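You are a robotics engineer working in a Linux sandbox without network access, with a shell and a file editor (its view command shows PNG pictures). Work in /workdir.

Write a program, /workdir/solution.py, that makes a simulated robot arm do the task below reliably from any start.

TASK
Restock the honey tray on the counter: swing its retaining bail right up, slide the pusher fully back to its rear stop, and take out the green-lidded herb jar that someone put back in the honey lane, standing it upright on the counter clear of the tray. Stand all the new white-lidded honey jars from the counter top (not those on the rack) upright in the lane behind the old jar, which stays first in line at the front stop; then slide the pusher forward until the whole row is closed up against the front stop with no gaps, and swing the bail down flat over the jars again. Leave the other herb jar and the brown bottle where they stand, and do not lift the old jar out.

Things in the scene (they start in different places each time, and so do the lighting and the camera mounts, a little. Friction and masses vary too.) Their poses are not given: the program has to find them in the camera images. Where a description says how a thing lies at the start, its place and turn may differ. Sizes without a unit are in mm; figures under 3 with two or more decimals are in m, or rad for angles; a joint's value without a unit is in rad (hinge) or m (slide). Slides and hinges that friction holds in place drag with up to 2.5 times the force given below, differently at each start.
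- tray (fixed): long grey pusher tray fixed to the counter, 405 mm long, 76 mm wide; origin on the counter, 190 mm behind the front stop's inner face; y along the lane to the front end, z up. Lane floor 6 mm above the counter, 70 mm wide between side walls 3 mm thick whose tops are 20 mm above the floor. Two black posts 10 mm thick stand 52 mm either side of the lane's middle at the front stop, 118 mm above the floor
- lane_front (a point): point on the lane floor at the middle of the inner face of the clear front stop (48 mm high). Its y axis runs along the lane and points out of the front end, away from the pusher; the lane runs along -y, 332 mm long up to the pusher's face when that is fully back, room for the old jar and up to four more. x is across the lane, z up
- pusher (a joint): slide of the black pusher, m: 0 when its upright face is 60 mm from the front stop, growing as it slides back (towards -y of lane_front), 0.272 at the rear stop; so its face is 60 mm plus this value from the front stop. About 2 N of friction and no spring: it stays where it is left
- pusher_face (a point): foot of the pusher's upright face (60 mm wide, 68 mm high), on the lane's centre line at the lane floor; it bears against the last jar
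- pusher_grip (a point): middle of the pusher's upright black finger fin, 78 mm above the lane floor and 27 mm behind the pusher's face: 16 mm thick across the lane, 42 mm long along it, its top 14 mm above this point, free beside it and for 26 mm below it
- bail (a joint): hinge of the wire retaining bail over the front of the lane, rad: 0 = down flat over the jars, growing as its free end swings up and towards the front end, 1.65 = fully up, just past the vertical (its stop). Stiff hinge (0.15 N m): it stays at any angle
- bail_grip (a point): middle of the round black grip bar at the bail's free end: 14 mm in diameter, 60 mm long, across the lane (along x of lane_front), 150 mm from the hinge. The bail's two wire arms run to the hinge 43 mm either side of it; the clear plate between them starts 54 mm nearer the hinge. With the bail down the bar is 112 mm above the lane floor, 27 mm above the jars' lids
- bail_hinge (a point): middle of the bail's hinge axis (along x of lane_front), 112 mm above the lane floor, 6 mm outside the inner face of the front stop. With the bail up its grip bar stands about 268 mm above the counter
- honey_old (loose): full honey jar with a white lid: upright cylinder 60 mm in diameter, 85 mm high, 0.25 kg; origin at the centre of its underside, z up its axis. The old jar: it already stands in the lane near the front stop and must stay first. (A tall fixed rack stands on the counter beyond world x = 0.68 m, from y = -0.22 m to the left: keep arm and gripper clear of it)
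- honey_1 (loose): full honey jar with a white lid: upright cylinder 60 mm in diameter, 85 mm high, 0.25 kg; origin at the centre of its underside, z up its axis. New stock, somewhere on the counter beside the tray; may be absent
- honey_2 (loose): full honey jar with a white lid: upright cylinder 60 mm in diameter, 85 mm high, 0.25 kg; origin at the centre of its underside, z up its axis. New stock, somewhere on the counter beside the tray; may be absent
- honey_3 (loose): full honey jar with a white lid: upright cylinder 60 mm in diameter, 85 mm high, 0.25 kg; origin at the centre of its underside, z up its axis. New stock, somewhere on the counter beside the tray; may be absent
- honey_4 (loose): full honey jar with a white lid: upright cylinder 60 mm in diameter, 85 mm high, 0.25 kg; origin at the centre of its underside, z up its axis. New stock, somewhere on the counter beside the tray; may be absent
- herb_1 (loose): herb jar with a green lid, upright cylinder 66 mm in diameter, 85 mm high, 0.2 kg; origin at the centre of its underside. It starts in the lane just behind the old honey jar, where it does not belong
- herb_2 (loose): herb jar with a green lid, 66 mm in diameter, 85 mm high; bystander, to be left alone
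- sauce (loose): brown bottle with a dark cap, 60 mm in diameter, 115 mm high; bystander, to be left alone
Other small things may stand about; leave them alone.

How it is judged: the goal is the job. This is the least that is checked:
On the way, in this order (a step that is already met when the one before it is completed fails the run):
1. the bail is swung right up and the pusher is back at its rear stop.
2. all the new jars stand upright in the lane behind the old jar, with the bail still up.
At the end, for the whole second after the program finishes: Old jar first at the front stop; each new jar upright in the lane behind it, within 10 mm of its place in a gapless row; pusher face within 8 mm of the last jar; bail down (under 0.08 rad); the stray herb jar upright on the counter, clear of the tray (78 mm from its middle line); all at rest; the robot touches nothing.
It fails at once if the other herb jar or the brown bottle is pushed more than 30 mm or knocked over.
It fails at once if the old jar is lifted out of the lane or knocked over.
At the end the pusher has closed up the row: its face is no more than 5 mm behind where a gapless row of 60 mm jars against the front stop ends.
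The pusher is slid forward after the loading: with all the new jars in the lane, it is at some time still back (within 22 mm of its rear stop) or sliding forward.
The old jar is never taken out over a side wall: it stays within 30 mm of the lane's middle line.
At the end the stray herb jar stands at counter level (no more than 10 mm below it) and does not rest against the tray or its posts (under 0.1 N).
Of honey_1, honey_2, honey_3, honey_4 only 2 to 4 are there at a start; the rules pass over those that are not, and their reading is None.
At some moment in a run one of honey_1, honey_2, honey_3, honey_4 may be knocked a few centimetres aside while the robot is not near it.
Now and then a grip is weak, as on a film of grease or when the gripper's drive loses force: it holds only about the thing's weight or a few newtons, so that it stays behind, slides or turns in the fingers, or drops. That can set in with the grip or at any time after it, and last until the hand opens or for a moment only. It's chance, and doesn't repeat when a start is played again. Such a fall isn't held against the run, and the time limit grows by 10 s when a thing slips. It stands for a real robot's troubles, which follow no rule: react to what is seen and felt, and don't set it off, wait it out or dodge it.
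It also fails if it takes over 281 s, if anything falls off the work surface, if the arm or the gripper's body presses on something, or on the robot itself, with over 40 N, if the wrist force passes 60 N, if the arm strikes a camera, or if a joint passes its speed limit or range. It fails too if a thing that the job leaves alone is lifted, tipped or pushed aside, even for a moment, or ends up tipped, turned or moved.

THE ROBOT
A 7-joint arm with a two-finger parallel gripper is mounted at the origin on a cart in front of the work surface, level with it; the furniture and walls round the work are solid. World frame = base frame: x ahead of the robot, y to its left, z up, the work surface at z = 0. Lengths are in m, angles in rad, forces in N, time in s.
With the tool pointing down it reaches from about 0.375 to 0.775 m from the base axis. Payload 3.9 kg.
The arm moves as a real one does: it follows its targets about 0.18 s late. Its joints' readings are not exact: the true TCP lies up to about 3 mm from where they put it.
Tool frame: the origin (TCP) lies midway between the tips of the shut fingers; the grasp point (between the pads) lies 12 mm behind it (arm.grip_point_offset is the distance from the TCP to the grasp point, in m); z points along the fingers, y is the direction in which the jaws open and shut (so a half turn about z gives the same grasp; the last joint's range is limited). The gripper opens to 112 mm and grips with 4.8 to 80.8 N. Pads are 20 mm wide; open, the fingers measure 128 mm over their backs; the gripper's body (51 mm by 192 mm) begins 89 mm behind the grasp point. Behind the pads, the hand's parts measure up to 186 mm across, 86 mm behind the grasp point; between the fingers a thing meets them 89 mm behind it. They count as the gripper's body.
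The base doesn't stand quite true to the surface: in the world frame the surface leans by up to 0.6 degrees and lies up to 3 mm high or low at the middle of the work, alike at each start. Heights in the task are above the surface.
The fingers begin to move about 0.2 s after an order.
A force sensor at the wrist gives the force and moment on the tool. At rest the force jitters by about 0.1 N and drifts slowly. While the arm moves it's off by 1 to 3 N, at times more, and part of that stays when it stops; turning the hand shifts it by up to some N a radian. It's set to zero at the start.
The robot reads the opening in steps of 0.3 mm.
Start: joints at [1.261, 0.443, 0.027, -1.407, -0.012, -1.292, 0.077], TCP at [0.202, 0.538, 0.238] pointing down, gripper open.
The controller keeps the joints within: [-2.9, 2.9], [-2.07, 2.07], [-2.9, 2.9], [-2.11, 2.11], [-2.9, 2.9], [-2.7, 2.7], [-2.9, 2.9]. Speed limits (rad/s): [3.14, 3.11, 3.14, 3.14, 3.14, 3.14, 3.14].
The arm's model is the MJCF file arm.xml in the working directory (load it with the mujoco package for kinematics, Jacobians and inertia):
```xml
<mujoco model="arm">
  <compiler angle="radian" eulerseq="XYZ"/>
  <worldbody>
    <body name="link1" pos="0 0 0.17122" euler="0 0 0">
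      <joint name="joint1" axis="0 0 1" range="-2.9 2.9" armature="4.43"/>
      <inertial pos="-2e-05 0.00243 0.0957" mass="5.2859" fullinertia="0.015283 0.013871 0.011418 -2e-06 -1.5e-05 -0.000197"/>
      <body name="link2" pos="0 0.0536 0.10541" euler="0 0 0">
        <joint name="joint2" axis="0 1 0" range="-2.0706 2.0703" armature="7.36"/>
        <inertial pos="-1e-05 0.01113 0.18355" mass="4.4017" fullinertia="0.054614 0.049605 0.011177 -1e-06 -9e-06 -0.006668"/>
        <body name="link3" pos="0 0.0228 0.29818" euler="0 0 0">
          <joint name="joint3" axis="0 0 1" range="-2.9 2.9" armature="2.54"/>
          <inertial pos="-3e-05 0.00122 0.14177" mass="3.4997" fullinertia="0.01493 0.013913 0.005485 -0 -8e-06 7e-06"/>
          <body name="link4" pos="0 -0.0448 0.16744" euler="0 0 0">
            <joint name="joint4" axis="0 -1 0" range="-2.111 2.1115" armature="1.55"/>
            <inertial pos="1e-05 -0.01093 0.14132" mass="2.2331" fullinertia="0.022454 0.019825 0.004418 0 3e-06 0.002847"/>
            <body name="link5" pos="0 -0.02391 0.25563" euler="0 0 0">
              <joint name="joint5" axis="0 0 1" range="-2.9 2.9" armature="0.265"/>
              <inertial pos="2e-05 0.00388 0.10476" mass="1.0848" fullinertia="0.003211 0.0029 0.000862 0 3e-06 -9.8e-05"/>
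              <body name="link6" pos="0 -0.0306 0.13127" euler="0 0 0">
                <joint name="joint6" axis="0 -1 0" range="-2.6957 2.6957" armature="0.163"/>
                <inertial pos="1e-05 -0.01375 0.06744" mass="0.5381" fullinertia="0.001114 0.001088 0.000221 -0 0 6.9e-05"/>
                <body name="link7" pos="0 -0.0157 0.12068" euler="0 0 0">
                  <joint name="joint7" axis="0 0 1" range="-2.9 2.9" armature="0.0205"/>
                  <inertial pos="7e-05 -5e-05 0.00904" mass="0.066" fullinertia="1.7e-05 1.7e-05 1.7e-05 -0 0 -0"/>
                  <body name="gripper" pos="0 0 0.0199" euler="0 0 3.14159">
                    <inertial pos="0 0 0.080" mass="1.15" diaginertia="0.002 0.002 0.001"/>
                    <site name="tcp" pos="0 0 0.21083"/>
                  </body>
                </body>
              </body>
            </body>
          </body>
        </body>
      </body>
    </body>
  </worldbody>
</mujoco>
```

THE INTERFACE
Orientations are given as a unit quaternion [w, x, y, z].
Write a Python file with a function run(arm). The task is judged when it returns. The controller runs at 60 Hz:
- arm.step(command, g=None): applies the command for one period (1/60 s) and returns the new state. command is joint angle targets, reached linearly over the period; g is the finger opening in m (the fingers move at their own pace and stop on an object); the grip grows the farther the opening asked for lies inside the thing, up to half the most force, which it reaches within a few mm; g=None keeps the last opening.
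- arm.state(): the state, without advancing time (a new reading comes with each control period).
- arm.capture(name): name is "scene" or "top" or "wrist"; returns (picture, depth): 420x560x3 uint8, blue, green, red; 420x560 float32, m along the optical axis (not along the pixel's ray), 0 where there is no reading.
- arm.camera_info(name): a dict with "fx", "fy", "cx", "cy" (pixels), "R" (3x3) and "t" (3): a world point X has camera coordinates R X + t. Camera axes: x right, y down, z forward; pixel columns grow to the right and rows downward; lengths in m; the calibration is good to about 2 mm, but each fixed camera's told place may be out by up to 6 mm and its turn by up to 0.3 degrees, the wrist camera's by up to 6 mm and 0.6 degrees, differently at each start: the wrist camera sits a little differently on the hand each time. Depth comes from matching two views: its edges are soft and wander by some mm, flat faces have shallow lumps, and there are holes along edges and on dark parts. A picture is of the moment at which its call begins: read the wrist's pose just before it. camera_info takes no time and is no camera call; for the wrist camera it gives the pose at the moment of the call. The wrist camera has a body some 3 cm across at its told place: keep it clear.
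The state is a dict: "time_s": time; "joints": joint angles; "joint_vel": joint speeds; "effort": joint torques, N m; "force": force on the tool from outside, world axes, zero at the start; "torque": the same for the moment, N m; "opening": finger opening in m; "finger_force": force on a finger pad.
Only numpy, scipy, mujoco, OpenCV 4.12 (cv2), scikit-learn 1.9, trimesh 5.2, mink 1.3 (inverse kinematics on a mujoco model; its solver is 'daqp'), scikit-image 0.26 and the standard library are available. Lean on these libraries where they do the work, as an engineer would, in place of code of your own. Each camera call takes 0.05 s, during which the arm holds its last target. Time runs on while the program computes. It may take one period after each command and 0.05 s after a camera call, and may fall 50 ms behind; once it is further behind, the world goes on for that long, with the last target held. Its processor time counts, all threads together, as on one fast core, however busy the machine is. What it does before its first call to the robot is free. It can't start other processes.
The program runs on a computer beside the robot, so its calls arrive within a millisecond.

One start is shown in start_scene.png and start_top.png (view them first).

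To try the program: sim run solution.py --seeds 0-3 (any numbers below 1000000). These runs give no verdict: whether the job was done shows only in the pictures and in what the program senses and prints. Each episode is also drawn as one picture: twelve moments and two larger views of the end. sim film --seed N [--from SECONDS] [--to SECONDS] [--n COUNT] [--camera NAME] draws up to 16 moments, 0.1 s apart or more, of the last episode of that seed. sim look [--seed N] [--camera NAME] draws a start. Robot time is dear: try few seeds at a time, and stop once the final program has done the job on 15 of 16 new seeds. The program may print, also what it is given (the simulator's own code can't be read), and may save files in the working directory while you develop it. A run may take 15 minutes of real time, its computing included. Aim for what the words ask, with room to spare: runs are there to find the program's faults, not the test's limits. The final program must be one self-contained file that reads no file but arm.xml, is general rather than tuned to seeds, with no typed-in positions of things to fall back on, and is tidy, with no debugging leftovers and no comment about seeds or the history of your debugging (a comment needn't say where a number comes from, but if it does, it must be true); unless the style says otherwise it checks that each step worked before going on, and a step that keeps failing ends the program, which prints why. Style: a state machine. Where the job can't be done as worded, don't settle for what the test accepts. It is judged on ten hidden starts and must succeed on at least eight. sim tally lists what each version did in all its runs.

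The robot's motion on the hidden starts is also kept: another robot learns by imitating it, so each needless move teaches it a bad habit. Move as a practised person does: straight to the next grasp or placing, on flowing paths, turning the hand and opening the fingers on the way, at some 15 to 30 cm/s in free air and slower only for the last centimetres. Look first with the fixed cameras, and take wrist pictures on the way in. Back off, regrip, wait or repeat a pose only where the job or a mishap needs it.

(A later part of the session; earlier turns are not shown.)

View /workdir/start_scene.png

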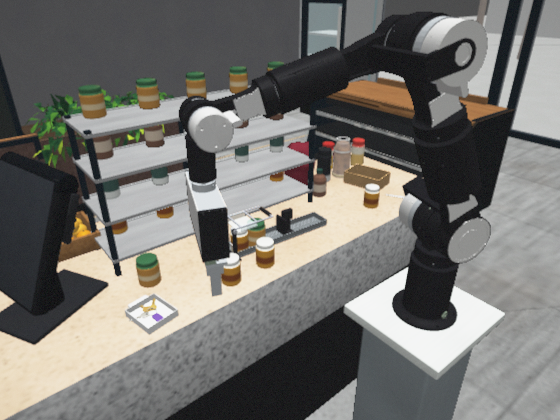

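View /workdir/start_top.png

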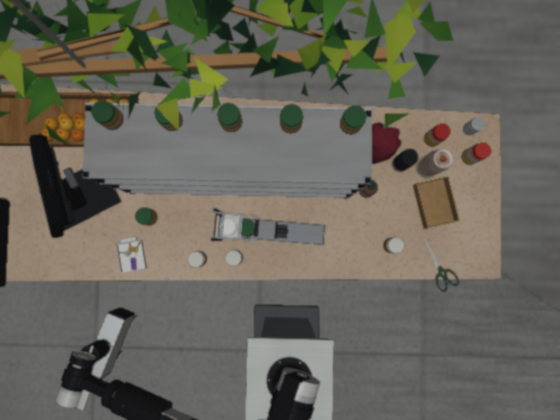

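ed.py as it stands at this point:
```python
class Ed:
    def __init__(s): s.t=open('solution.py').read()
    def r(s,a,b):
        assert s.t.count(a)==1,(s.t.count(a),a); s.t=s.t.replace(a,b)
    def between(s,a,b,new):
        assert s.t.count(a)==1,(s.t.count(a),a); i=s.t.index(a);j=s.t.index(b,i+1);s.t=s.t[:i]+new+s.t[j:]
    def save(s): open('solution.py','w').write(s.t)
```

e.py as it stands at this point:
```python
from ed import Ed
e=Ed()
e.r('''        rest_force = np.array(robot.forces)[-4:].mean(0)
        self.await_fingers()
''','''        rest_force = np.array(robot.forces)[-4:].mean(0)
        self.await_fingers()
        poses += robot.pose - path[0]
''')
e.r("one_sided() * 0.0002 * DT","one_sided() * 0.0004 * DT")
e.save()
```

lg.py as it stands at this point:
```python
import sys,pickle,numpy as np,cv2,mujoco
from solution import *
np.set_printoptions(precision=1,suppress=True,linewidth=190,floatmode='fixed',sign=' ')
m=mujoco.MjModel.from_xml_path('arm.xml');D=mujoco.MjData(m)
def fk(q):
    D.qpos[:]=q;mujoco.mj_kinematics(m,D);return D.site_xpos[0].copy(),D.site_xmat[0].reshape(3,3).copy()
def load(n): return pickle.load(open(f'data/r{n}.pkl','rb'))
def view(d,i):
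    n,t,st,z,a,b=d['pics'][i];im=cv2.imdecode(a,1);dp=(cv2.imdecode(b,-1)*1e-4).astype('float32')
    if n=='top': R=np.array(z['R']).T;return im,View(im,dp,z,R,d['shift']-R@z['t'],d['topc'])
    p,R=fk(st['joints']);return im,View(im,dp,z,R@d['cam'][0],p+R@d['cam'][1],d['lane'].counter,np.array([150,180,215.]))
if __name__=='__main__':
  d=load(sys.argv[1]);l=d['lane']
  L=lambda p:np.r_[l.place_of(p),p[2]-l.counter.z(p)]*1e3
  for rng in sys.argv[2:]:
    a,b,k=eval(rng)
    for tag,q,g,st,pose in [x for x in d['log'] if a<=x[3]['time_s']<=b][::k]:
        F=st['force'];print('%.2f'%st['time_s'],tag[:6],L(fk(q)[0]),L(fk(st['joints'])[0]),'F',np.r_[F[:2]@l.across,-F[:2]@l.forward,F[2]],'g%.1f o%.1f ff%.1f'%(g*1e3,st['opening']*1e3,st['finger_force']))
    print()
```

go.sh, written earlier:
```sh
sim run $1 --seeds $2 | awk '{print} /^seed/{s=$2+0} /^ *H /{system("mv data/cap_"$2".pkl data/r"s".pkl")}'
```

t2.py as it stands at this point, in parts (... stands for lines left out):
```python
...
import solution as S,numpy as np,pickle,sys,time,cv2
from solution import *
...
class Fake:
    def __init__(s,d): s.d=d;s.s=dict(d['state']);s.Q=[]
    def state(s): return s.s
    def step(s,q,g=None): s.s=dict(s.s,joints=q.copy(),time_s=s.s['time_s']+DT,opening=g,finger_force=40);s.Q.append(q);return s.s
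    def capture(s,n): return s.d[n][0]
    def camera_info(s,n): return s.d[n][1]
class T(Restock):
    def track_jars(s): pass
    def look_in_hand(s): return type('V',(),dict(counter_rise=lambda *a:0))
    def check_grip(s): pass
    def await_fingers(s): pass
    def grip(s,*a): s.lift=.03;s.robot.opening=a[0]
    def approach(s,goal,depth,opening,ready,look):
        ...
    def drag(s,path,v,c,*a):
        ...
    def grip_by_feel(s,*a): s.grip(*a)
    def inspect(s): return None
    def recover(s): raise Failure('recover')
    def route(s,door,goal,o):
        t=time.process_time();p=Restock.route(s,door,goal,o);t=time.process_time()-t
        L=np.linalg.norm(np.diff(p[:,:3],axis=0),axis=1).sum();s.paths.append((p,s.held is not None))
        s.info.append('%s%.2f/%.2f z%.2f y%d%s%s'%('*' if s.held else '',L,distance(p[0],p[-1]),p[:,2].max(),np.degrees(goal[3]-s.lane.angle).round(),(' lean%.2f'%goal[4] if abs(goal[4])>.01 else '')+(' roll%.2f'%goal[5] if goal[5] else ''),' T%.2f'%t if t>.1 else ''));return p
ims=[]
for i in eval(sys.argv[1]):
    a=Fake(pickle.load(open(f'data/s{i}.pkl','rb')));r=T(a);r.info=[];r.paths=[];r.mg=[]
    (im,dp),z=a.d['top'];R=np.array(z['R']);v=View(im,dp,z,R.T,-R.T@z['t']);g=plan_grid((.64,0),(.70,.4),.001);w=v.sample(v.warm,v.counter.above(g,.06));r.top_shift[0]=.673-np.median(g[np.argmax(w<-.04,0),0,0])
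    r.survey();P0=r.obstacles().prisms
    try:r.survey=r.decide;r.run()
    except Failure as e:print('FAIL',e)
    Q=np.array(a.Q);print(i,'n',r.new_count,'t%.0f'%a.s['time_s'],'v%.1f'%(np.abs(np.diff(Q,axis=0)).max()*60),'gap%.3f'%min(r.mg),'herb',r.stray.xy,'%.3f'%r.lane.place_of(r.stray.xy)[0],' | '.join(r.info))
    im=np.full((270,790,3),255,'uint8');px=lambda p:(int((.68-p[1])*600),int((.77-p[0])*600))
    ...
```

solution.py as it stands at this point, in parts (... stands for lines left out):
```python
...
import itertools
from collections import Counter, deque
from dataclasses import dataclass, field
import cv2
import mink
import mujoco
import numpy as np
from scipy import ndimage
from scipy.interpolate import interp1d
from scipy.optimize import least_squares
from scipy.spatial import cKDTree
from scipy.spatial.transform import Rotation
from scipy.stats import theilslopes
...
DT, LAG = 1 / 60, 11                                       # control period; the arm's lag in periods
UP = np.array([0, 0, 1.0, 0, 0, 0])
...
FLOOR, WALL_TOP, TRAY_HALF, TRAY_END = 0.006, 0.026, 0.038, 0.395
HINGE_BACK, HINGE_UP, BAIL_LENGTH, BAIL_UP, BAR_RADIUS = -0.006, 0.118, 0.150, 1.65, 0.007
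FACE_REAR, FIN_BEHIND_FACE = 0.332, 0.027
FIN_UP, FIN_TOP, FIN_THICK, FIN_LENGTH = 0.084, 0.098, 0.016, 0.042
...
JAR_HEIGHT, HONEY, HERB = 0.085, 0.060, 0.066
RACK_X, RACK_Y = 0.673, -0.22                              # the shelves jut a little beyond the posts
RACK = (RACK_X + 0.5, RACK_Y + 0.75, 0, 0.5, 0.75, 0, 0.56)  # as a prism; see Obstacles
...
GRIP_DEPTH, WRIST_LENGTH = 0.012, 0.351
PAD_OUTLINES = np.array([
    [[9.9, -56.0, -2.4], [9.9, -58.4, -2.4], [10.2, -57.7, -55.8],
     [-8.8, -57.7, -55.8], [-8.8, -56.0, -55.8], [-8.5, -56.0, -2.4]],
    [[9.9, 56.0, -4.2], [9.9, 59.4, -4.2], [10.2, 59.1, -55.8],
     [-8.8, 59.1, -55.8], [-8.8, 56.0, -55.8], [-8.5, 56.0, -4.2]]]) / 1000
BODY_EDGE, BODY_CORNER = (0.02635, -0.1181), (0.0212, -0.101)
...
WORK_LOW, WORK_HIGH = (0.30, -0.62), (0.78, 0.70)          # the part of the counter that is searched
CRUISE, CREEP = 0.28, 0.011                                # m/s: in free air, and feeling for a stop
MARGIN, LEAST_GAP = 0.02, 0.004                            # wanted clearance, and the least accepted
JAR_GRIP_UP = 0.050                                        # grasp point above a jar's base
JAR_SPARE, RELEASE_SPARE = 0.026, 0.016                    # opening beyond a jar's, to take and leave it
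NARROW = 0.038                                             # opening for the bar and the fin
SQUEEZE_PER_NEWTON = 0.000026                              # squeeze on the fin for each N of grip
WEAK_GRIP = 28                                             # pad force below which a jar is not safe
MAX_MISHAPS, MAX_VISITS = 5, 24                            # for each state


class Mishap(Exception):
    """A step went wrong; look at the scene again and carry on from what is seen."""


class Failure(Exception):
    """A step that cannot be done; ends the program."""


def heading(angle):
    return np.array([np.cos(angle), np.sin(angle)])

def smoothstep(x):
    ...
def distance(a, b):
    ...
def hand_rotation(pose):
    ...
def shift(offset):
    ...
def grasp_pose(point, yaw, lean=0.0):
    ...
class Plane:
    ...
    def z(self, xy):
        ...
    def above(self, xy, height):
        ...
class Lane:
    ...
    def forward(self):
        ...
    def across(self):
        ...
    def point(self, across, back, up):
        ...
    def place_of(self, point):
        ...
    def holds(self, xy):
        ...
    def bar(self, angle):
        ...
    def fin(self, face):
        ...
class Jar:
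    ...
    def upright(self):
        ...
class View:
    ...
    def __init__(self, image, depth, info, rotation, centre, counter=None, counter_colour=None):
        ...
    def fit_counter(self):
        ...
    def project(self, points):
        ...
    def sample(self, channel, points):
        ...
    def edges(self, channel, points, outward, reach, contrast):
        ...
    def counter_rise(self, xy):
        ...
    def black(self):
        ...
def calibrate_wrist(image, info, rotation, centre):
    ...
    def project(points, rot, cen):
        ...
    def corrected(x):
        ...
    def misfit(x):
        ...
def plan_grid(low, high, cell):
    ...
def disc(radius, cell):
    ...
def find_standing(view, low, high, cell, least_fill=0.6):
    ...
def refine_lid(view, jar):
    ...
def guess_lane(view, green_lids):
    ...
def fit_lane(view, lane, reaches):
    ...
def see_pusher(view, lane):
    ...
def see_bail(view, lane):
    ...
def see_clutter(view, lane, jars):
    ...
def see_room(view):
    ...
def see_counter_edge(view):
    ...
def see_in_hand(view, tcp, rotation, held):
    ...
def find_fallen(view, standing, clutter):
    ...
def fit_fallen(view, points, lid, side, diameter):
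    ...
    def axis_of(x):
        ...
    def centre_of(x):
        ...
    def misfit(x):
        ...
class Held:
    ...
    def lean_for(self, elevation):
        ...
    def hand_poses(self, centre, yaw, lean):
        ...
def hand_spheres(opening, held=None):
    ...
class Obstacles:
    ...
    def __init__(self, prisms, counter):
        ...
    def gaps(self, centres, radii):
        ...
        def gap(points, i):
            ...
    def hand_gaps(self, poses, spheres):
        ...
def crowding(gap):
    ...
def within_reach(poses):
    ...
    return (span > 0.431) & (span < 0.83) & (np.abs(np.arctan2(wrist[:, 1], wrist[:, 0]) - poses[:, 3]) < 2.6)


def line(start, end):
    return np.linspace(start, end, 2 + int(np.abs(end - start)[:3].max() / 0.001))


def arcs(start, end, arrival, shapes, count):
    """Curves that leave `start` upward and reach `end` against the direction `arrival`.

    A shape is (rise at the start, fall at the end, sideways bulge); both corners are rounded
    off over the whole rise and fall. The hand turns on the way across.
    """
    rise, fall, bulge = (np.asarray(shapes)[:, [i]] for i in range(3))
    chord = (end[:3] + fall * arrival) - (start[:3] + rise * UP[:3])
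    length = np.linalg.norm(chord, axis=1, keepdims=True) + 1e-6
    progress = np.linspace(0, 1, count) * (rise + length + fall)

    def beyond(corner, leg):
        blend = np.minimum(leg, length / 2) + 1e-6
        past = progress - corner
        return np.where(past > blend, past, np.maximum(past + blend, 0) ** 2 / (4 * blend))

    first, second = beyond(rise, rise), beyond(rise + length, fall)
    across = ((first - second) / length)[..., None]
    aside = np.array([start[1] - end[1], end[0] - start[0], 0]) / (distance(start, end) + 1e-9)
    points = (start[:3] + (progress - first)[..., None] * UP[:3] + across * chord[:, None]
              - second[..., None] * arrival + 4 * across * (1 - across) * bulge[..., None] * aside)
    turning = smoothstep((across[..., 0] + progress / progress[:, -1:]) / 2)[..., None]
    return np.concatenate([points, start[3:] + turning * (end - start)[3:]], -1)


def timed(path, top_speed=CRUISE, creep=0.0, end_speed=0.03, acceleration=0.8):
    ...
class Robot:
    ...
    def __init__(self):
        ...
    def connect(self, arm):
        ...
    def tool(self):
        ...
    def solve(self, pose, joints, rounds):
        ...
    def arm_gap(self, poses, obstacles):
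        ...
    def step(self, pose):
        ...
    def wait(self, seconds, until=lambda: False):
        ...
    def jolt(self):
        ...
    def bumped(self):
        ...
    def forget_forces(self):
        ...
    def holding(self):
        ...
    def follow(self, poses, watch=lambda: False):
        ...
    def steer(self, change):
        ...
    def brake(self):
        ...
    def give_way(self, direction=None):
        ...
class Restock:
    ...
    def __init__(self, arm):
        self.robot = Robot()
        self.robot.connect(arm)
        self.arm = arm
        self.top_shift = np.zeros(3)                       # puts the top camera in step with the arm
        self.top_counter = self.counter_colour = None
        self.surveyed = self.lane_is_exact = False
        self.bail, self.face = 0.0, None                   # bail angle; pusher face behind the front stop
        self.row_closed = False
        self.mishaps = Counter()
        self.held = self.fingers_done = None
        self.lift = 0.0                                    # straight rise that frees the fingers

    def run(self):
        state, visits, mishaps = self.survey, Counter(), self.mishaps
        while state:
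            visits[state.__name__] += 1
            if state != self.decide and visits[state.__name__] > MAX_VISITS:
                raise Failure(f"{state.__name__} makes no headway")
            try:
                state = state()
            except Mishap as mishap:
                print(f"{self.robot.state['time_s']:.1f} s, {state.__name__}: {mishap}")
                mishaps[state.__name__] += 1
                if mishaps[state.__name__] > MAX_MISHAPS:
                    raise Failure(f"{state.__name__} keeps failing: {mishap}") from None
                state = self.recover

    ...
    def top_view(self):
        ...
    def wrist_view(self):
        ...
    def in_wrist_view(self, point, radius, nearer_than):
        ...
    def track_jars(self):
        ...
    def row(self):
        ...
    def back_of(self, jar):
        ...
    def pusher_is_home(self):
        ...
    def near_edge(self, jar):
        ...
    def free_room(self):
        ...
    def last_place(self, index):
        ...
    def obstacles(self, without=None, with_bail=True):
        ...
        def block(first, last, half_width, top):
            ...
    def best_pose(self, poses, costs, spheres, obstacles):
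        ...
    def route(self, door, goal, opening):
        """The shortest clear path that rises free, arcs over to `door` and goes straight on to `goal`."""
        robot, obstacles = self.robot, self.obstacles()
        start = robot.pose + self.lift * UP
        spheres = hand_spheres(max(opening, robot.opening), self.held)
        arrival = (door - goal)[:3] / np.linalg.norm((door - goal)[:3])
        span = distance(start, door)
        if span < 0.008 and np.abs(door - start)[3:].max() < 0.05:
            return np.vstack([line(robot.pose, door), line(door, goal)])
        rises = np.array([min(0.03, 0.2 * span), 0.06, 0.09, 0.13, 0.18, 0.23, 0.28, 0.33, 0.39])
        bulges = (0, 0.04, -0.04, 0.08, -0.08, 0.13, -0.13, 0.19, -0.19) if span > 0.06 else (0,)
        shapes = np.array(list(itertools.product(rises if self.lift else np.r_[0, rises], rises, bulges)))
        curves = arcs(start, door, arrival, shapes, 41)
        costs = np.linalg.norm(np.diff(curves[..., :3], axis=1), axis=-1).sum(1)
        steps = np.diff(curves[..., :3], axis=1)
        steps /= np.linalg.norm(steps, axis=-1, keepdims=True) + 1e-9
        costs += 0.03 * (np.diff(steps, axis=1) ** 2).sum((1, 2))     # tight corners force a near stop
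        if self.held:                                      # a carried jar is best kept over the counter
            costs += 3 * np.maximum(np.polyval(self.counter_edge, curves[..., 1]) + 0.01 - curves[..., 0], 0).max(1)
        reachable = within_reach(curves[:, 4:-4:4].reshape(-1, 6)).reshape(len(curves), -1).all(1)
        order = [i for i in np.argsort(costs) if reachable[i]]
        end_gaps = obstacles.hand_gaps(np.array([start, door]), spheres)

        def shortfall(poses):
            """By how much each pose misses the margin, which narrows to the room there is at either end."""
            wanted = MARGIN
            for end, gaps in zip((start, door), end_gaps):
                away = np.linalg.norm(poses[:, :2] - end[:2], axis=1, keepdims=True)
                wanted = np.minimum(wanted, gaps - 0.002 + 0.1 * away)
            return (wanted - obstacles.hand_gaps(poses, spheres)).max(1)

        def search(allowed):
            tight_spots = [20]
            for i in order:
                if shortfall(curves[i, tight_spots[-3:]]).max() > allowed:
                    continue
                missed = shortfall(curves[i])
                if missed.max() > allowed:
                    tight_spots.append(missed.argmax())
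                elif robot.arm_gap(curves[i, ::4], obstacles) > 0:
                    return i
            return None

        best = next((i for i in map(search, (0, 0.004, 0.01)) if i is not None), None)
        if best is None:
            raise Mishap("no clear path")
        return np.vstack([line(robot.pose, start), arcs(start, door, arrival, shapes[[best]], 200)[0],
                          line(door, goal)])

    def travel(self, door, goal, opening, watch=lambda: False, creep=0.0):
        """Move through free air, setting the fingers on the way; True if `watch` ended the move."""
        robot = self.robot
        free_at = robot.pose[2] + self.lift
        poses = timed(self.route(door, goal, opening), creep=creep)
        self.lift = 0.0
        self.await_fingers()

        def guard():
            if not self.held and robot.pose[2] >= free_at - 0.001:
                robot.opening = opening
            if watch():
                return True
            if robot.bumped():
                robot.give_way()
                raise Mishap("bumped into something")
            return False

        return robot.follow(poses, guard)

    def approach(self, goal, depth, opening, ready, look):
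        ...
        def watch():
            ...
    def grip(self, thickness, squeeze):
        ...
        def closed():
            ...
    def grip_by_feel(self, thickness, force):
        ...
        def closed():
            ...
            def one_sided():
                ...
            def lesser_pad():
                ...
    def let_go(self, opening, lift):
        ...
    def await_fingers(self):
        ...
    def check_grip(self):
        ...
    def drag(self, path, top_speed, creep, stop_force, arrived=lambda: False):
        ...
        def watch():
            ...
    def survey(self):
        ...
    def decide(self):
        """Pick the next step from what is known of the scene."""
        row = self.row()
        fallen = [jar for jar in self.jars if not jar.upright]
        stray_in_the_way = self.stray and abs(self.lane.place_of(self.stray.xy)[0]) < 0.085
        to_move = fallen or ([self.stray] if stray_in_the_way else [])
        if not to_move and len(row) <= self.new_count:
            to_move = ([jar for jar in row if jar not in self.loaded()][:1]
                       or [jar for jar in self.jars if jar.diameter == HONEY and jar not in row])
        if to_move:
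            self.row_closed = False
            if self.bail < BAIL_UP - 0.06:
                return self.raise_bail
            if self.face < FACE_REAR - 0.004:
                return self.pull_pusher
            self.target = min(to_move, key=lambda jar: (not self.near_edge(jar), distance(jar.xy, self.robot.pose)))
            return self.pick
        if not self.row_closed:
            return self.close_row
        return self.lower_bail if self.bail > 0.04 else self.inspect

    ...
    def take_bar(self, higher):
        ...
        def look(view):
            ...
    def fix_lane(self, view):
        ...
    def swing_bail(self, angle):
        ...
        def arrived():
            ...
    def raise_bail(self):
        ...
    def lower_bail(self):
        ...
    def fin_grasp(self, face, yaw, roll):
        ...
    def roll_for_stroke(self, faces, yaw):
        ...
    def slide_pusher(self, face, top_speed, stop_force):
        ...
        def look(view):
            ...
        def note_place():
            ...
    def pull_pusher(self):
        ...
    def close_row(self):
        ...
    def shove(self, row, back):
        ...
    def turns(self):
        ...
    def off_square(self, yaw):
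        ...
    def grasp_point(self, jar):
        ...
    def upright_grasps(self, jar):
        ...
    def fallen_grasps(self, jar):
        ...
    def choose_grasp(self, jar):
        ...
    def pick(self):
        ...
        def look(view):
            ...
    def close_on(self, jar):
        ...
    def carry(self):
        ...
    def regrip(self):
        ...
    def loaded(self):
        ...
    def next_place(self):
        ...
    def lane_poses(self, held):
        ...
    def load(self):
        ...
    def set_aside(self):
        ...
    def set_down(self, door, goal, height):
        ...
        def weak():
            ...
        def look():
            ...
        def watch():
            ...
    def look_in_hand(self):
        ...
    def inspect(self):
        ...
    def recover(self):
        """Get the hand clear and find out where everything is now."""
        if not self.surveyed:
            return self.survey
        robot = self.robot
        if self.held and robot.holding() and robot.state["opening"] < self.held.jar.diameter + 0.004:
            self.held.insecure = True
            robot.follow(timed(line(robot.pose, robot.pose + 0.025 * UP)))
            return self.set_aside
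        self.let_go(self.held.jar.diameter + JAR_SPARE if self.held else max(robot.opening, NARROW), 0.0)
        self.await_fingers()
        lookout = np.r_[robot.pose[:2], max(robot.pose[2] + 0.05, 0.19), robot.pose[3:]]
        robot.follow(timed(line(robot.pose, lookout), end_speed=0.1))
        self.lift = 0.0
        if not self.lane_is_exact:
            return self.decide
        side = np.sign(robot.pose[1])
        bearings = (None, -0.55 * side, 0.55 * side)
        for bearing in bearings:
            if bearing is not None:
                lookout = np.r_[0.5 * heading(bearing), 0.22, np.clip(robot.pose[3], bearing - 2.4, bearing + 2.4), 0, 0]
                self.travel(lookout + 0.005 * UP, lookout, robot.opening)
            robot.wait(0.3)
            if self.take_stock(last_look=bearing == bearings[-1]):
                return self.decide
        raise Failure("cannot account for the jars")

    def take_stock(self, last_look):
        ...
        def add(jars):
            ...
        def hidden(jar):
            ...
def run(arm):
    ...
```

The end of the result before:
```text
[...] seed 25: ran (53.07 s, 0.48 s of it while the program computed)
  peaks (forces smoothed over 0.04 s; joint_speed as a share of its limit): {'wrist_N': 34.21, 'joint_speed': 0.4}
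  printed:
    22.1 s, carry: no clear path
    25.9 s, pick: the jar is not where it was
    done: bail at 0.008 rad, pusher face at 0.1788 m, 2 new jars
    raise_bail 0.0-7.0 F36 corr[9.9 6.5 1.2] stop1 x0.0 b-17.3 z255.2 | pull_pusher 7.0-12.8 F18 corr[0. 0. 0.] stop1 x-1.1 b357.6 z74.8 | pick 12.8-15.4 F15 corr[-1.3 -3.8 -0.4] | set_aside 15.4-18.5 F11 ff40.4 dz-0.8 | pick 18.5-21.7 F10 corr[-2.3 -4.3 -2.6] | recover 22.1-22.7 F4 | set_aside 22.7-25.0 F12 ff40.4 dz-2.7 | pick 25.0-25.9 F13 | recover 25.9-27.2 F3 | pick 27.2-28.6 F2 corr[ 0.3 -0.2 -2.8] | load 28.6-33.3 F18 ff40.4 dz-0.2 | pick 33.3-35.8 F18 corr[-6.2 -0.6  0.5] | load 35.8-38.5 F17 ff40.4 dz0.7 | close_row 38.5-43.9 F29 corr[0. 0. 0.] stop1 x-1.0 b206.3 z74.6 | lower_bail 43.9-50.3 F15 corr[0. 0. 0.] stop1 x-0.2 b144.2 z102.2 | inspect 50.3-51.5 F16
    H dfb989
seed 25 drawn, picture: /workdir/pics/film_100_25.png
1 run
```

```bash
cd /workdir && cat > e.py <<'EOF'
from ed import Ed
e=Ed()
e.r('''            if looked:
                return False
            if not ready():''','''            if looked or robot.pose[2] < robot.ahead[:, 2].max(initial=0) - 0.002:
                return False
            if not ready():''')
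e.r('''        if not self.set_down(goal + 0.025 * UP, goal, height):
            return self.carry
        self.let_go(held.jar.diameter + RELEASE_SPARE, 0.04)
''','''        if not self.set_down(goal + 0.025 * UP, goal, height):
            return self.carry
        jar = held.jar
        if held.insecure and jar is not self.stray and jar.upright and abs(lean - held.grasp[4]) < 0.07:
            return self.grip_afresh(jar, grasp_pose(self.grasp_point(jar), *goal[3:5]))
        self.let_go(jar.diameter + RELEASE_SPARE, 0.04)
''')
e.r('''        self.jars.append(jar)
        self.let_go(jar.diameter + RELEASE_SPARE, 0.0)
        self.await_fingers()
        if robot.follow(timed(line(robot.pose, held.grasp), 0.15), robot.bumped):
''','''        self.jars.append(jar)
        return self.grip_afresh(jar, held.grasp)

    def grip_afresh(self, jar, grasp):
        robot = self.robot
        self.let_go(jar.diameter + RELEASE_SPARE, 0.0)
        self.await_fingers()
        if robot.follow(timed(line(robot.pose, grasp), 0.15), robot.bumped):
''')
e.save()
EOF
python e.py; echo "('honey',-3.14,.10,-.14)" > inj.txt; sh go.sh dev4.py 25
```

```text
seed 25: ran (43.32 s, 0.33 s of it while the program computed)
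  peaks (forces smoothed over 0.04 s; joint_speed as a share of its limit): {'wrist_N': 34.21, 'joint_speed': 0.56}
  printed:
    28.5 s, carry: injected
    35.9 s, pick: no clear path
    37.5 s, pick: no clear path
    38.5 s, pick: no clear path
    39.5 s, pick: no clear path
    40.6 s, pick: no clear path
    41.6 s, pick: no clear path
    stopped pick keeps failing: no clear path
    raise_bail 0.0-7.0 F36 corr[9.9 6.5 1.2] stop1 x0.0 b-17.3 z255.2 | pull_pusher 7.0-12.8 F18 corr[0. 0. 0.] stop1 x-1.1 b357.6 z74.8 | pick 12.8-15.4 F15 corr[-1.3 -3.8 -0.4] | set_aside 15.4-18.4 F12 ff40.4 dz-0.8 | pick 18.4-21.7 F10 corr[-2.3 -4.3 -2.6] | recover 28.5-29.4 F2 | pick 29.4-31.8 F3 corr[-1.   1.8 -0.5] | set_aside 31.8-35.9 F6 ff40.4 dz-3.5 | recover 35.9-37.5 F8 | recover 37.5-38.5 F1 | recover 38.5-39.5 F1 | recover 39.5-40.6 F1 | recover 40.6-41.6 F1
    H dfb989
seed 25 drawn, picture: /workdir/pics/film_101_25.png
1 run
```

```bash
cd /workdir && sim film --seed 25 --from 28 --to 39 --n 16 --camera scene; python - <<'EOF'
from lg import *
d=load(25);np.set_printoptions(precision=3)
for x in d['log']:
    if x[3]['time_s']>29 and round(x[3]['time_s']*60)%30==0: print('%.1f'%x[3]['time_s'],x[0],x[4],x[1])
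print(d['lane'])
EOF
```

View /workdir/pics/part_6_25.png

```text
picture: /workdir/pics/part_6_25.png
30.0 pick [ 0.564  0.171  0.195 -1.618  0.123  0.000] [ 0.434  0.548 -0.000 -1.389 -0.126 -1.270  2.093]
31.0 pick [ 0.566  0.235  0.086 -1.603  0.824  0.000] [ 0.750  1.075 -0.000 -1.029 -0.552 -1.672  2.481]
31.5 pick [ 0.564  0.172  0.026 -1.603  0.827  0.000] [ 0.687  1.068 -0.000 -1.229 -0.589 -1.483  2.542]
32.0 set_aside [ 0.563  0.163  0.018 -1.603  0.827  0.000] [ 0.679  1.069  0.000 -1.250 -0.595 -1.462  2.549]
32.5 set_aside [ 0.563  0.163  0.028 -1.603  0.827  0.000] [ 0.679  1.053 -0.000 -1.251 -0.595 -1.475  2.540]
33.0 set_aside [ 0.546  0.189  0.084 -1.638  0.670  0.000] [ 0.674  0.893  0.000 -1.293 -0.469 -1.451  2.492]
33.5 set_aside [ 0.533  0.232  0.086 -1.738  0.234  0.000] [ 0.575  0.695  0.000 -1.457 -0.176 -1.146  2.402]
34.0 set_aside [ 0.538  0.267  0.087 -1.841 -0.212  0.000] [ 0.423  0.560  0.000 -1.655  0.244 -0.795  2.107]
34.5 set_aside [ 0.563  0.306  0.088 -1.940 -0.646  0.000] [ 0.249  0.573  0.000 -1.786  1.024 -0.623  1.380]
35.0 set_aside [ 0.583  0.324  0.046 -1.971 -0.779  0.000] [ 0.198  0.703  0.000 -1.796  1.383 -0.632  0.995]
35.5 set_aside [ 0.583  0.324  0.032 -1.971 -0.779  0.000] [ 0.195  0.728  0.000 -1.796  1.415 -0.630  0.952]
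36.0 recover [ 0.583  0.324  0.031 -1.971 -0.779  0.000] [ 0.195  0.730 -0.000 -1.796  1.418 -0.629  0.948]
36.5 recover [ 0.583  0.324  0.076 -1.971 -0.779  0.000] [ 0.207  0.635 -0.000 -1.791  1.292 -0.644  1.116]
37.0 recover [ 0.583  0.324  0.187 -1.971 -0.779  0.000] [ 0.229  0.455 -0.000 -1.736  1.033 -0.723  1.468]
38.0 recover [ 0.583  0.324  0.232 -1.971 -0.779  0.000] [ 0.236  0.391 -0.000 -1.694  0.938 -0.777  1.603]
38.5 recover [ 0.583  0.324  0.240 -1.971 -0.779  0.000] [ 0.237  0.384 -0.000 -1.687  0.927 -0.784  1.619]
39.0 recover [ 0.583  0.324  0.276 -1.971 -0.779  0.000] [ 0.242  0.340 -0.000 -1.642  0.860 -0.837  1.718]
39.5 recover [ 0.583  0.324  0.290 -1.971 -0.779  0.000] [ 0.243  0.329  0.000 -1.627  0.842 -0.853  1.747]
40.0 recover [ 0.583  0.324  0.318 -1.971 -0.779  0.000] [ 0.246  0.301 -0.000 -1.582  0.798 -0.901  1.818]
40.5 recover [ 0.583  0.324  0.340 -1.971 -0.779  0.000] [ 0.248  0.286  0.000 -1.552  0.773 -0.932  1.860]
41.0 recover [ 0.583  0.324  0.359 -1.971 -0.779  0.000] [ 0.249  0.271 -0.000 -1.515  0.746 -0.969  1.906]
41.5 recover [ 0.583  0.324  0.390 -1.971 -0.779  0.000] [ 0.251  0.255  0.000 -1.463  0.717 -1.017  1.961]
Lane(origin=array([ 0.456,  0.017]), angle=np.float64(1.5201227511970168), counter=Plane(slope=array([-0.002, -0.001]), level=np.float64(0.0018033743553915792)))
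```

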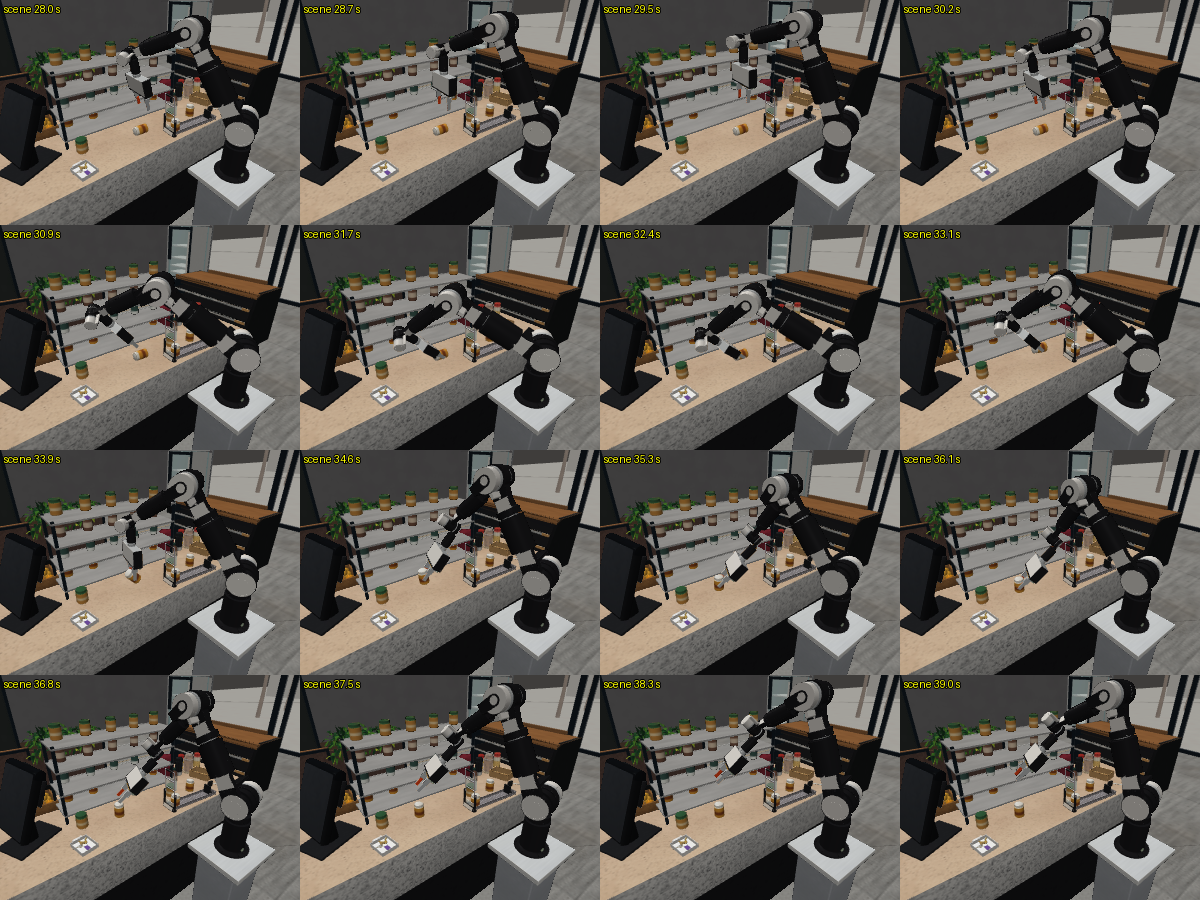

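```bash
cd /workdir && cat > e.py <<'EOF'
from ed import Ed
e=Ed()
e.r('''def arcs(start, end, arrival, shapes, count):''','''def arcs(start, end, arrival, shapes, retreat, count):''')
e.r('''    off over the whole rise and fall. The hand turns on the way across.
''','''    off over the whole rise and fall. The hand turns on the way across, drawing back from the
    rack by `retreat` as it does.
''')
e.r('''    return np.concatenate([points, start[3:]''','''    points[..., :1] -= retreat * 4 * turning * (1 - turning)
    return np.concatenate([points, start[3:]''')
e.between('''        curves = arcs(start, door, arrival, shapes, 41)''','''    def travel(''','''        end_gaps = obstacles.hand_gaps(np.array([start, door]), spheres)

        def shortfall(poses):
            """By how much each pose misses the margin, which narrows to the room there is at either end."""
            wanted = MARGIN
            for end, gaps in zip((start, door), end_gaps):
                away = np.linalg.norm(poses[:, :2] - end[:2], axis=1, keepdims=True)
                wanted = np.minimum(wanted, gaps - 0.002 + 0.1 * away)
            return (wanted - obstacles.hand_gaps(poses, spheres)).max(1)

        for retreat, allowed in ((0, 0), (0, 0.004), (0.05, 0.004), (0.1, 0.004), (0, 0.01), (0.07, 0.01)):
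            curves, tight_spots = arcs(start, door, arrival, shapes, retreat, 41), [20]
            for i in self.ranked(curves):
                if shortfall(curves[i, tight_spots[-3:]]).max() > allowed:
                    continue
                missed = shortfall(curves[i])
                if missed.max() > allowed:
                    tight_spots.append(missed.argmax())
                elif robot.arm_gap(curves[i, ::4], obstacles) > 0:
                    curve = arcs(start, door, arrival, shapes[[i]], retreat, 200)[0]
                    return np.vstack([line(robot.pose, start), curve, line(door, goal)])
        raise NoPath("no clear path")

    def ranked(self, curves):
        """The indices of the curves within reach, shortest and smoothest first."""
        steps = np.diff(curves[..., :3], axis=1)
        lengths = np.linalg.norm(steps, axis=-1, keepdims=True) + 1e-9
        costs = lengths.sum((1, 2)) + 0.03 * (np.diff(steps / lengths, axis=1) ** 2).sum((1, 2))
        if self.held:                                      # a carried jar is best kept over the counter
            overhang = np.polyval(self.counter_edge, curves[..., 1]) + 0.01 - curves[..., 0]
            costs += 3 * np.maximum(overhang, 0).max(1)
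        reachable = within_reach(curves[:, 4:-4:4].reshape(-1, 6)).reshape(len(curves), -1).all(1)
        return [i for i in np.argsort(costs) if reachable[i]]

''')
e.r('''class Failure(Exception):''','''class NoPath(Mishap):
    """The goal cannot be reached from where the hand is; try from a lookout pose."""


class Failure(Exception):''')
e.r('''                mishaps[state.__name__] += 1
''','''                mishaps[state.__name__] += 1
                self.boxed_in = isinstance(mishap, NoPath)
''')
e.r('''        self.row_closed = False
        self.mishaps = Counter()''','''        self.row_closed = self.boxed_in = False
        self.mishaps = Counter()''')
e.r('''        bearings = (None, -0.55 * side, 0.55 * side)
''','''        bearings = (0.55 * side, -0.55 * side) if self.boxed_in else (None, -0.55 * side, 0.55 * side)
''')
e.save()
EOF
python e.py
cat > t6.py <<'EOF'
import sys;a0=sys.argv[1];sys.argv[1]='[]'
src=open('t2.py').read().split('ims=[]')[0];exec(src)
for i in eval(a0):
  for rep in range(2):
    rng=np.random.default_rng(i*10+rep)
    a=Fake(pickle.load(open(f'data/s{i}.pkl','rb')));r=T(a);r.info=[];r.paths=[];r.mg=[]
    (im,dp),z=a.d['top'];R=np.array(z['R']);v=View(im,dp,z,R.T,-R.T@z['t']);g=plan_grid((.64,0),(.70,.4),.001);w=v.sample(v.warm,v.counter.above(g,.06));r.top_shift[0]=.673-np.median(g[np.argmax(w<-.04,0),0,0])
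    r.survey();r.lane_is_exact=True;r.bail=BAIL_UP;r.face=FACE_REAR
    r.jars.remove(r.stray);r.stray=None
    j=[j for j in r.jars if j.diameter==HONEY and not r.lane.holds(j.xy)]
    for k in j[1:]: r.jars.remove(k)
    j=j[0];r.new_count=1
    if rep==0:
        ok=r.spots[(r.room>.05)&(np.abs(r.spots[:,1])<.38)];j.xy=ok[rng.integers(len(ok))];j.height=.03;an=rng.uniform(-3.14,3.14)
    else:
        j.xy=r.lane.point(0.,rng.uniform(.14,.27),0.)[:2];j.height=.036;an=r.lane.angle+np.pi*rng.integers(2)
    j.axis=np.r_[heading(an),0];x0=j.xy.copy()
    def rec(s=r):
        s.let_go(.086,0.);s.robot.follow(timed(line(s.robot.pose,s.robot.pose+max(.05,.19-s.robot.pose[2])*UP)))
        b=.55*np.sign(s.robot.pose[1]);lo=np.r_[.5*heading(b),.22,np.clip(s.robot.pose[3],b-2.4,b+2.4),0,0];s.travel(lo+.005*UP,lo,.086);return s.decide
    rec.__name__='recover';r.recover=rec;r.close_row=lambda:None
    r.survey=r.decide;res='ok'
    try:r.run()
    except Failure as e:res='FAIL %s'%e
    print(i,rep,res,x0,'an%.1f'%an,'t%.0f'%a.s['time_s'],' | '.join(x.split(' z')[1] for x in r.info)[:230])
EOF
(timeout 1500 python t6.py "range(0,10)" > o0.txt &  timeout 1500 python t6.py "range(10,20)" > o1.txt & timeout 1500 python t6.py "range(20,30)" >o2.txt; wait); cat o0.txt o1.txt o2.txt
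```

```text
0 0 FAIL pick makes no headway [0.6  0.31] an-1.4 t88 0.24 y19 roll-0.30 | 0.08 y12 | 0.11 y12 | 0.04 y12 | 0.11 y12 | 0.04 y12 | 0.11 y12 | 0.04 y12 | 0.11 y12 | 0.04 y12 | 0.11 y12 | 0.04 y12 | 0.11 y12 | 0.04 y12 | 0.11 y12 | 0.04 y12 | 0.11 y12 | 0.04 y12 | 0.11 y12 | 0.04 y12 | 
0 1 ok [0.535 0.012] an4.5 t13 0.24 y0 lean0.80 | 0.09 y30 lean-0.77 | 0.13 y30 | 0.10 y0
1 0 ok [0.6   0.115] an-1.8 t16 0.32 y-25 lean0.80 roll-0.30 | 0.09 y20 lean-0.77 | 0.41 y-70 lean0.25 | 0.11 y0 lean0.25
1 1 ok [0.46  0.072] an4.9 t14 0.29 y0 lean0.80 | 0.08 y0 lean-0.77 | 0.13 y40 | 0.10 y0
2 0 FAIL pick makes no headway [ 0.615 -0.02 ] an-0.2 t91 0.24 y-95 lean0.30 | 0.13 y9 lean0.30 | 0.11 y9 | 0.04 y9 | 0.11 y9 | 0.04 y9 | 0.11 y9 | 0.04 y9 | 0.11 y9 | 0.04 y9 | 0.11 y9 | 0.04 y9 | 0.11 y9 | 0.04 y9 | 0.11 y9 | 0.04 y9 | 0.11 y9 | 0.04 y9 | 0.11 y9 | 0.04 y9 | 0.11 y9 | 
2 1 FAIL pick makes no headway [ 0.508 -0.038] an1.4 t90 0.24 y0 | 0.14 y9 | 0.11 y9 | 0.04 y9 | 0.11 y9 | 0.04 y9 | 0.11 y9 | 0.04 y9 | 0.11 y9 | 0.04 y9 | 0.11 y9 | 0.04 y9 | 0.11 y9 | 0.04 y9 | 0.11 y9 | 0.04 y9 | 0.11 y9 | 0.04 y9 | 0.11 y9 | 0.04 y9 | 0.11 y9 | 0.04 y9 | 0.11 y9 | 
0.2 s, pick: no clear path
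3.0 s, pick: no clear path
4.6 s, pick: no clear path
6.2 s, pick: no clear path
7.8 s, pick: no clear path
9.4 s, pick: no clear path
3 0 FAIL pick keeps failing: no clear path [ 0.54  -0.305] an-0.4 t9 0.29 y-22 | 0.27 y-22 | 0.27 y-22 | 0.27 y-22 | 0.27 y-22
3 1 FAIL pick makes no headway [ 0.443 -0.118] an1.6 t89 0.24 y0 | 0.08 y-2 | 0.11 y-2 | 0.04 y-2 | 0.11 y-2 | 0.04 y-2 | 0.11 y-2 | 0.04 y-2 | 0.11 y-2 | 0.04 y-2 | 0.11 y-2 | 0.04 y-2 | 0.11 y-2 | 0.04 y-2 | 0.11 y-2 | 0.04 y-2 | 0.11 y-2 | 0.04 y-2 | 0.11 y-2 | 0.04 y-2 | 0.11 y-2 | 
4 0 ok [0.555 0.205] an1.2 t14 0.24 y-11 lean-0.80 roll-0.30 | 0.09 y0 lean0.77 | 0.13 y0 | 0.20 y0
4 1 ok [ 0.486 -0.146] an4.5 t16 0.24 y0 lean0.60 | 0.16 y-180 lean-0.97 | 0.13 y-180 | 0.14 y-180
0.2 s, pick: no clear path
3.1 s, pick: no clear path
4.6 s, pick: no clear path
6.2 s, pick: no clear path
7.8 s, pick: no clear path
9.4 s, pick: no clear path
5 0 FAIL pick keeps failing: no clear path [ 0.615 -0.23 ] an2.1 t9 0.29 y-15 | 0.27 y-15 | 0.27 y-15 | 0.27 y-15 | 0.27 y-15
5 1 ok [ 0.49  -0.028] an4.6 t16 0.24 y0 lean0.60 | 0.20 y-180 lean-0.97 | 0.13 y-240 | 0.16 y-180
6 0 ok [0.435 0.115] an-3.0 t19 0.24 y-78 | 0.06 y3 | 0.09 y3 lean0.80 | 0.23 y40 lean-0.77 | 0.27 y10 | 0.10 y0
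6 1 ok [0.533 0.058] an4.7 t13 0.24 y0 lean0.80 | 0.11 y0 lean-0.77 | 0.13 y0 | 0.10 y0
7 0 ok [ 0.585 -0.335] an1.4 t16 0.48 y-3 lean-0.80 roll-0.30 T0.10 | 0.11 y-20 lean0.77 | 0.13 y-20 | 0.17 y0
7 1 ok [0.54  0.021] an1.5 t18 0.24 y0 | 0.09 y6 | 0.10 y6 lean-0.80 roll-0.30 | 0.11 y20 lean0.77 | 0.13 y10 | 0.10 y0
8 0 ok [0.615 0.145] an-3.0 t23 0.24 y-90 lean0.30 T0.16 | 0.24 y-187 lean0.30 | 0.09 y-187 lean0.80 | 0.34 y10 lean-0.77 | 0.24 y70 | 0.15 y0
10.5 s, set_aside: no clear path
8 1 ok [ 0.482 -0.027] an1.7 t14 0.24 y0 | 0.33 y-7 | 0.09 y-7 lean-0.80 | 0.24 y-7
9 0 ok [ 0.555 -0.38 ] an1.1 t15 0.24 y-31 lean-0.80 roll-0.30 T0.53 | 0.08 y-30 lean0.77 | 0.13 y-30 | 0.11 y0
9 1 FAIL pick makes no headway [ 0.536 -0.025] an1.7 t89 0.24 y0 | 0.10 y-6 | 0.11 y-6 | 0.04 y-6 | 0.11 y-6 | 0.04 y-6 | 0.11 y-6 | 0.04 y-6 | 0.11 y-6 | 0.04 y-6 | 0.11 y-6 | 0.04 y-6 | 0.11 y-6 | 0.04 y-6 | 0.11 y-6 | 0.04 y-6 | 0.11 y-6 | 0.04 y-6 | 0.11 y-6 | 0.04 y-6 | 0.11 y-6 | 
10 0 FAIL pick makes no headway [0.6   0.355] an0.6 t89 0.24 y-47 lean0.30 | 0.08 y-172 lean0.30 | 0.11 y-172 | 0.04 y-172 | 0.11 y-172 | 0.04 y-172 | 0.11 y-172 | 0.04 y-172 | 0.11 y-172 | 0.04 y-172 | 0.11 y-172 | 0.04 y-172 | 0.11 y-172 | 0.04 y-172 | 0.11 y-172 | 0.04 y-172 | 0.11 
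10 1 ok [ 0.509 -0.071] an4.6 t15 0.24 y0 lean0.60 | 0.16 y20 lean-0.97 | 0.13 y20 | 0.17 y0
11 0 ok [0.54  0.265] an0.1 t18 0.24 y-75 | 0.07 y11 | 0.09 y11 lean-0.80 | 0.13 y10 lean0.77 | 0.13 y-10 | 0.11 y0
11 1 ok [ 0.554 -0.058] an4.5 t15 0.24 y0 lean0.80 | 0.24 y30 lean-0.77 | 0.38 y0 | 0.11 y0
12 0 ok [0.45  0.055] an-2.8 t20 0.24 y-62 | 0.07 y8 | 0.09 y8 lean0.80 | 0.27 y40 lean-0.77 | 0.38 y10 | 0.10 y0
12 1 FAIL pick makes no headway [ 0.539 -0.043] an1.4 t89 0.24 y0 | 0.09 y8 | 0.11 y8 | 0.04 y8 | 0.11 y8 | 0.04 y8 | 0.11 y8 | 0.04 y8 | 0.11 y8 | 0.04 y8 | 0.11 y8 | 0.04 y8 | 0.11 y8 | 0.04 y8 | 0.11 y8 | 0.04 y8 | 0.11 y8 | 0.04 y8 | 0.11 y8 | 0.04 y8 | 0.11 y8 | 0.04 y8 | 0.11 y8 | 
13 0 FAIL pick makes no headway [0.57  0.265] an-2.6 t88 0.24 y-56 roll-0.30 | 0.08 y5 | 0.11 y5 | 0.04 y5 | 0.11 y5 | 0.04 y5 | 0.11 y5 | 0.04 y5 | 0.11 y5 | 0.04 y5 | 0.11 y5 | 0.04 y5 | 0.11 y5 | 0.04 y5 | 0.11 y5 | 0.04 y5 | 0.11 y5 | 0.04 y5 | 0.11 y5 | 0.04 y5 | 0.11 y5 | 0.04 y5 
13 1 ok [ 0.562 -0.07 ] an1.5 t19 0.24 y0 | 0.08 y5 | 0.31 y5 lean-0.80 | 0.06 y0 lean0.77 | 0.13 y0 | 0.10 y-40
14 0 ok [0.6 0.1] an0.8 t22 0.24 y-55 roll-0.30 | 0.15 y-9 | 0.09 y-9 lean-0.80 | 0.09 y-50 lean0.77 | 0.17 y70 | 0.34 y0 T0.12
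14 1 ok [ 0.488 -0.133] an4.9 t17 0.28 y0 lean0.60 | 0.27 y10 lean-0.97 | 0.26 y60 | 0.15 y0
15 0 ok [0.585 0.355] an2.7 t14 0.24 y75 lean-0.80 | 0.09 y20 lean0.77 | 0.13 y20 | 0.22 y0
15 1 ok [0.524 0.05 ] an4.5 t13 0.24 y0 lean0.80 | 0.09 y40 lean-0.77 | 0.13 y40 | 0.10 y0
16 0 ok [0.525 0.34 ] an0.6 t22 0.24 y-54 | 0.32 y4 | 0.09 y4 lean-0.80 | 0.24 y0 lean0.77 | 0.13 y0 | 0.17 y0
16 1 ok [ 0.467 -0.026] an4.6 t14 0.29 y0 lean0.80 | 0.09 y20 lean-0.77 | 0.13 y50 | 0.11 y0
17 0 ok [ 0.54  -0.305] an2.9 t15 0.27 y-102 lean0.60 roll0.30 | 0.09 y-160 lean-0.97 | 0.13 y-140 | 0.12 y-180
17 1 ok [ 0.541 -0.012] an4.7 t13 0.24 y0 lean0.80 | 0.09 y0 lean-0.77 | 0.13 y0 | 0.10 y0
18 0 ok [ 0.555 -0.14 ] an1.1 t14 0.24 y-20 lean-0.60 roll-0.30 | 0.07 y-20 lean0.97 | 0.13 y-40 lean0.25 | 0.11 y0 lean0.25
18 1 ok [ 0.449 -0.053] an4.5 t14 0.24 y0 lean0.60 | 0.09 y20 lean-0.97 | 0.13 y20 | 0.11 y0
19 0 FAIL pick makes no headway [0.465 0.25 ] an-2.6 t89 0.24 y-50 lean0.30 | 0.14 y10 lean0.30 | 0.11 y10 | 0.04 y10 | 0.11 y10 | 0.04 y10 | 0.11 y10 | 0.04 y10 | 0.11 y10 | 0.04 y10 | 0.11 y10 | 0.04 y10 | 0.11 y10 | 0.04 y10 | 0.11 y10 | 0.04 y10 | 0.11 y10 | 0.04 y10 | 0.11 y10 | 0.
19 1 ok [ 0.514 -0.09 ] an1.4 t14 0.29 y0 lean-0.60 | 0.15 y-20 lean0.97 | 0.13 y-50 lean0.25 | 0.11 y0 lean0.25
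20 0 ok [0.45 0.37] an1.0 t16 0.24 y-32 lean-0.60 | 0.22 y-70 lean0.97 T1.24 | 0.22 y-70 lean0.25 | 0.21 y0 lean0.25
20 1 ok [ 0.509 -0.158] an1.6 t16 0.45 y0 lean-0.60 T0.64 | 0.17 y-30 lean0.97 | 0.13 y-80 | 0.18 y0
0.1 s, pick: no clear path
2.9 s, pick: no clear path
4.5 s, pick: no clear path
6.1 s, pick: no clear path
7.7 s, pick: no clear path
9.3 s, pick: no clear path
21 0 FAIL pick keeps failing: no clear path [ 0.555 -0.365] an1.2 t9 0.29 y-11 | 0.27 y-11 | 0.27 y-11 | 0.27 y-11 | 0.27 y-11
21 1 ok [ 0.484 -0.015] an1.4 t20 0.24 y0 | 0.13 y10 | 0.09 y10 lean-0.80 | 0.06 y0 lean0.77 | 0.13 y0 | 0.14 y0
22 0 FAIL no room to grasp the jar at [0.6  0.16] [0.6  0.16] an-2.0 t0 
22 1 ok [ 0.463 -0.036] an1.6 t19 0.24 y0 | 0.08 y-4 | 0.27 y-4 lean-0.80 | 0.10 y-30 lean0.77 | 0.13 y-50 lean0.25 | 0.11 y0 lean0.25
0.1 s, pick: no clear path
2.9 s, pick: no clear path
4.5 s, pick: no clear path
6.1 s, pick: no clear path
7.7 s, pick: no clear path
9.3 s, pick: no clear path
23 0 FAIL pick keeps failing: no clear path [ 0.51  -0.335] an0.1 t9 0.29 y-11 | 0.27 y-11 | 0.27 y-11 | 0.27 y-11 | 0.27 y-11
23 1 ok [0.54  0.059] an1.4 t18 0.24 y0 | 0.08 y9 | 0.20 y9 lean-0.60 | 0.06 y20 lean0.97 | 0.13 y20 | 0.10 y0
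24 0 ok [0.615 0.205] an-3.0 t24 0.24 y-85 lean0.30 T0.17 | 0.24 y-180 lean0.30 | 0.09 y-180 lean0.80 | 0.35 y30 lean-0.77 | 0.33 y70 | 0.18 y0
24 1 ok [0.461 0.007] an1.6 t20 0.24 y0 | 0.13 y0 | 0.11 y0 lean-0.60 | 0.07 y-10 lean0.97 | 0.13 y-20 | 0.17 y0
25 0 ok [0.555 0.265] an1.0 t22 0.24 y-31 | 0.08 y3 | 0.09 y3 lean-0.80 | 0.09 y-20 lean0.77 | 0.43 y70 | 0.35 y0 T0.10
25 1 ok [ 0.442 -0.201] an4.7 t15 0.38 y0 lean0.80 | 0.11 y0 lean-0.77 | 0.13 y0 | 0.11 y0
26 0 ok [ 0.615 -0.35 ] an1.2 t20 0.24 y-26 | 0.08 y-5 | 0.09 y-5 lean-0.80 | 0.10 y-10 lean0.77 | 0.13 y-10 | 0.11 y0
26 1 ok [0.564 0.001] an4.8 t18 0.24 y0 | 0.08 y-5 | 0.09 y-5 lean0.80 | 0.08 y-10 lean-0.77 | 0.13 y-10 | 0.11 y0
27 0 ok [ 0.6  -0.38] an2.1 t16 0.24 y36 lean-0.60 | 0.06 y-20 lean0.97 | 0.13 y-20 | 0.18 y0
27 1 ok [ 0.448 -0.052] an4.6 t14 0.25 y0 lean0.60 | 0.09 y20 lean-0.97 | 0.13 y20 | 0.11 y0
28 0 ok [ 0.57 -0.02] an1.4 t13 0.24 y3 lean-0.60 roll-0.30 | 0.11 y-10 lean0.97 | 0.13 y-40 lean0.25 | 0.11 y0 lean0.25
28 1 ok [0.489 0.076] an4.5 t16 0.24 y0 lean0.80 | 0.09 y50 lean-0.77 | 0.13 y70 lean-0.25 | 0.13 y-180 lean-0.25
29 0 ok [0.54 0.22] an-1.9 t19 0.24 y-13 | 0.08 y5 | 0.09 y5 lean0.80 | 0.10 y0 lean-0.77 | 0.13 y0 | 0.25 y0
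29 1 FAIL pick makes no headway [ 0.488 -0.091] an1.5 t89 0.24 y0 | 0.14 y5 | 0.11 y5 | 0.04 y5 | 0.11 y5 | 0.04 y5 | 0.11 y5 | 0.04 y5 | 0.11 y5 | 0.04 y5 | 0.11 y5 | 0.04 y5 | 0.11 y5 | 0.04 y5 | 0.11 y5 | 0.04 y5 | 0.11 y5 | 0.04 y5 | 0.11 y5 | 0.04 y5 | 0.11 y5 | 0.04 y5 | 0.11 y5 |
```

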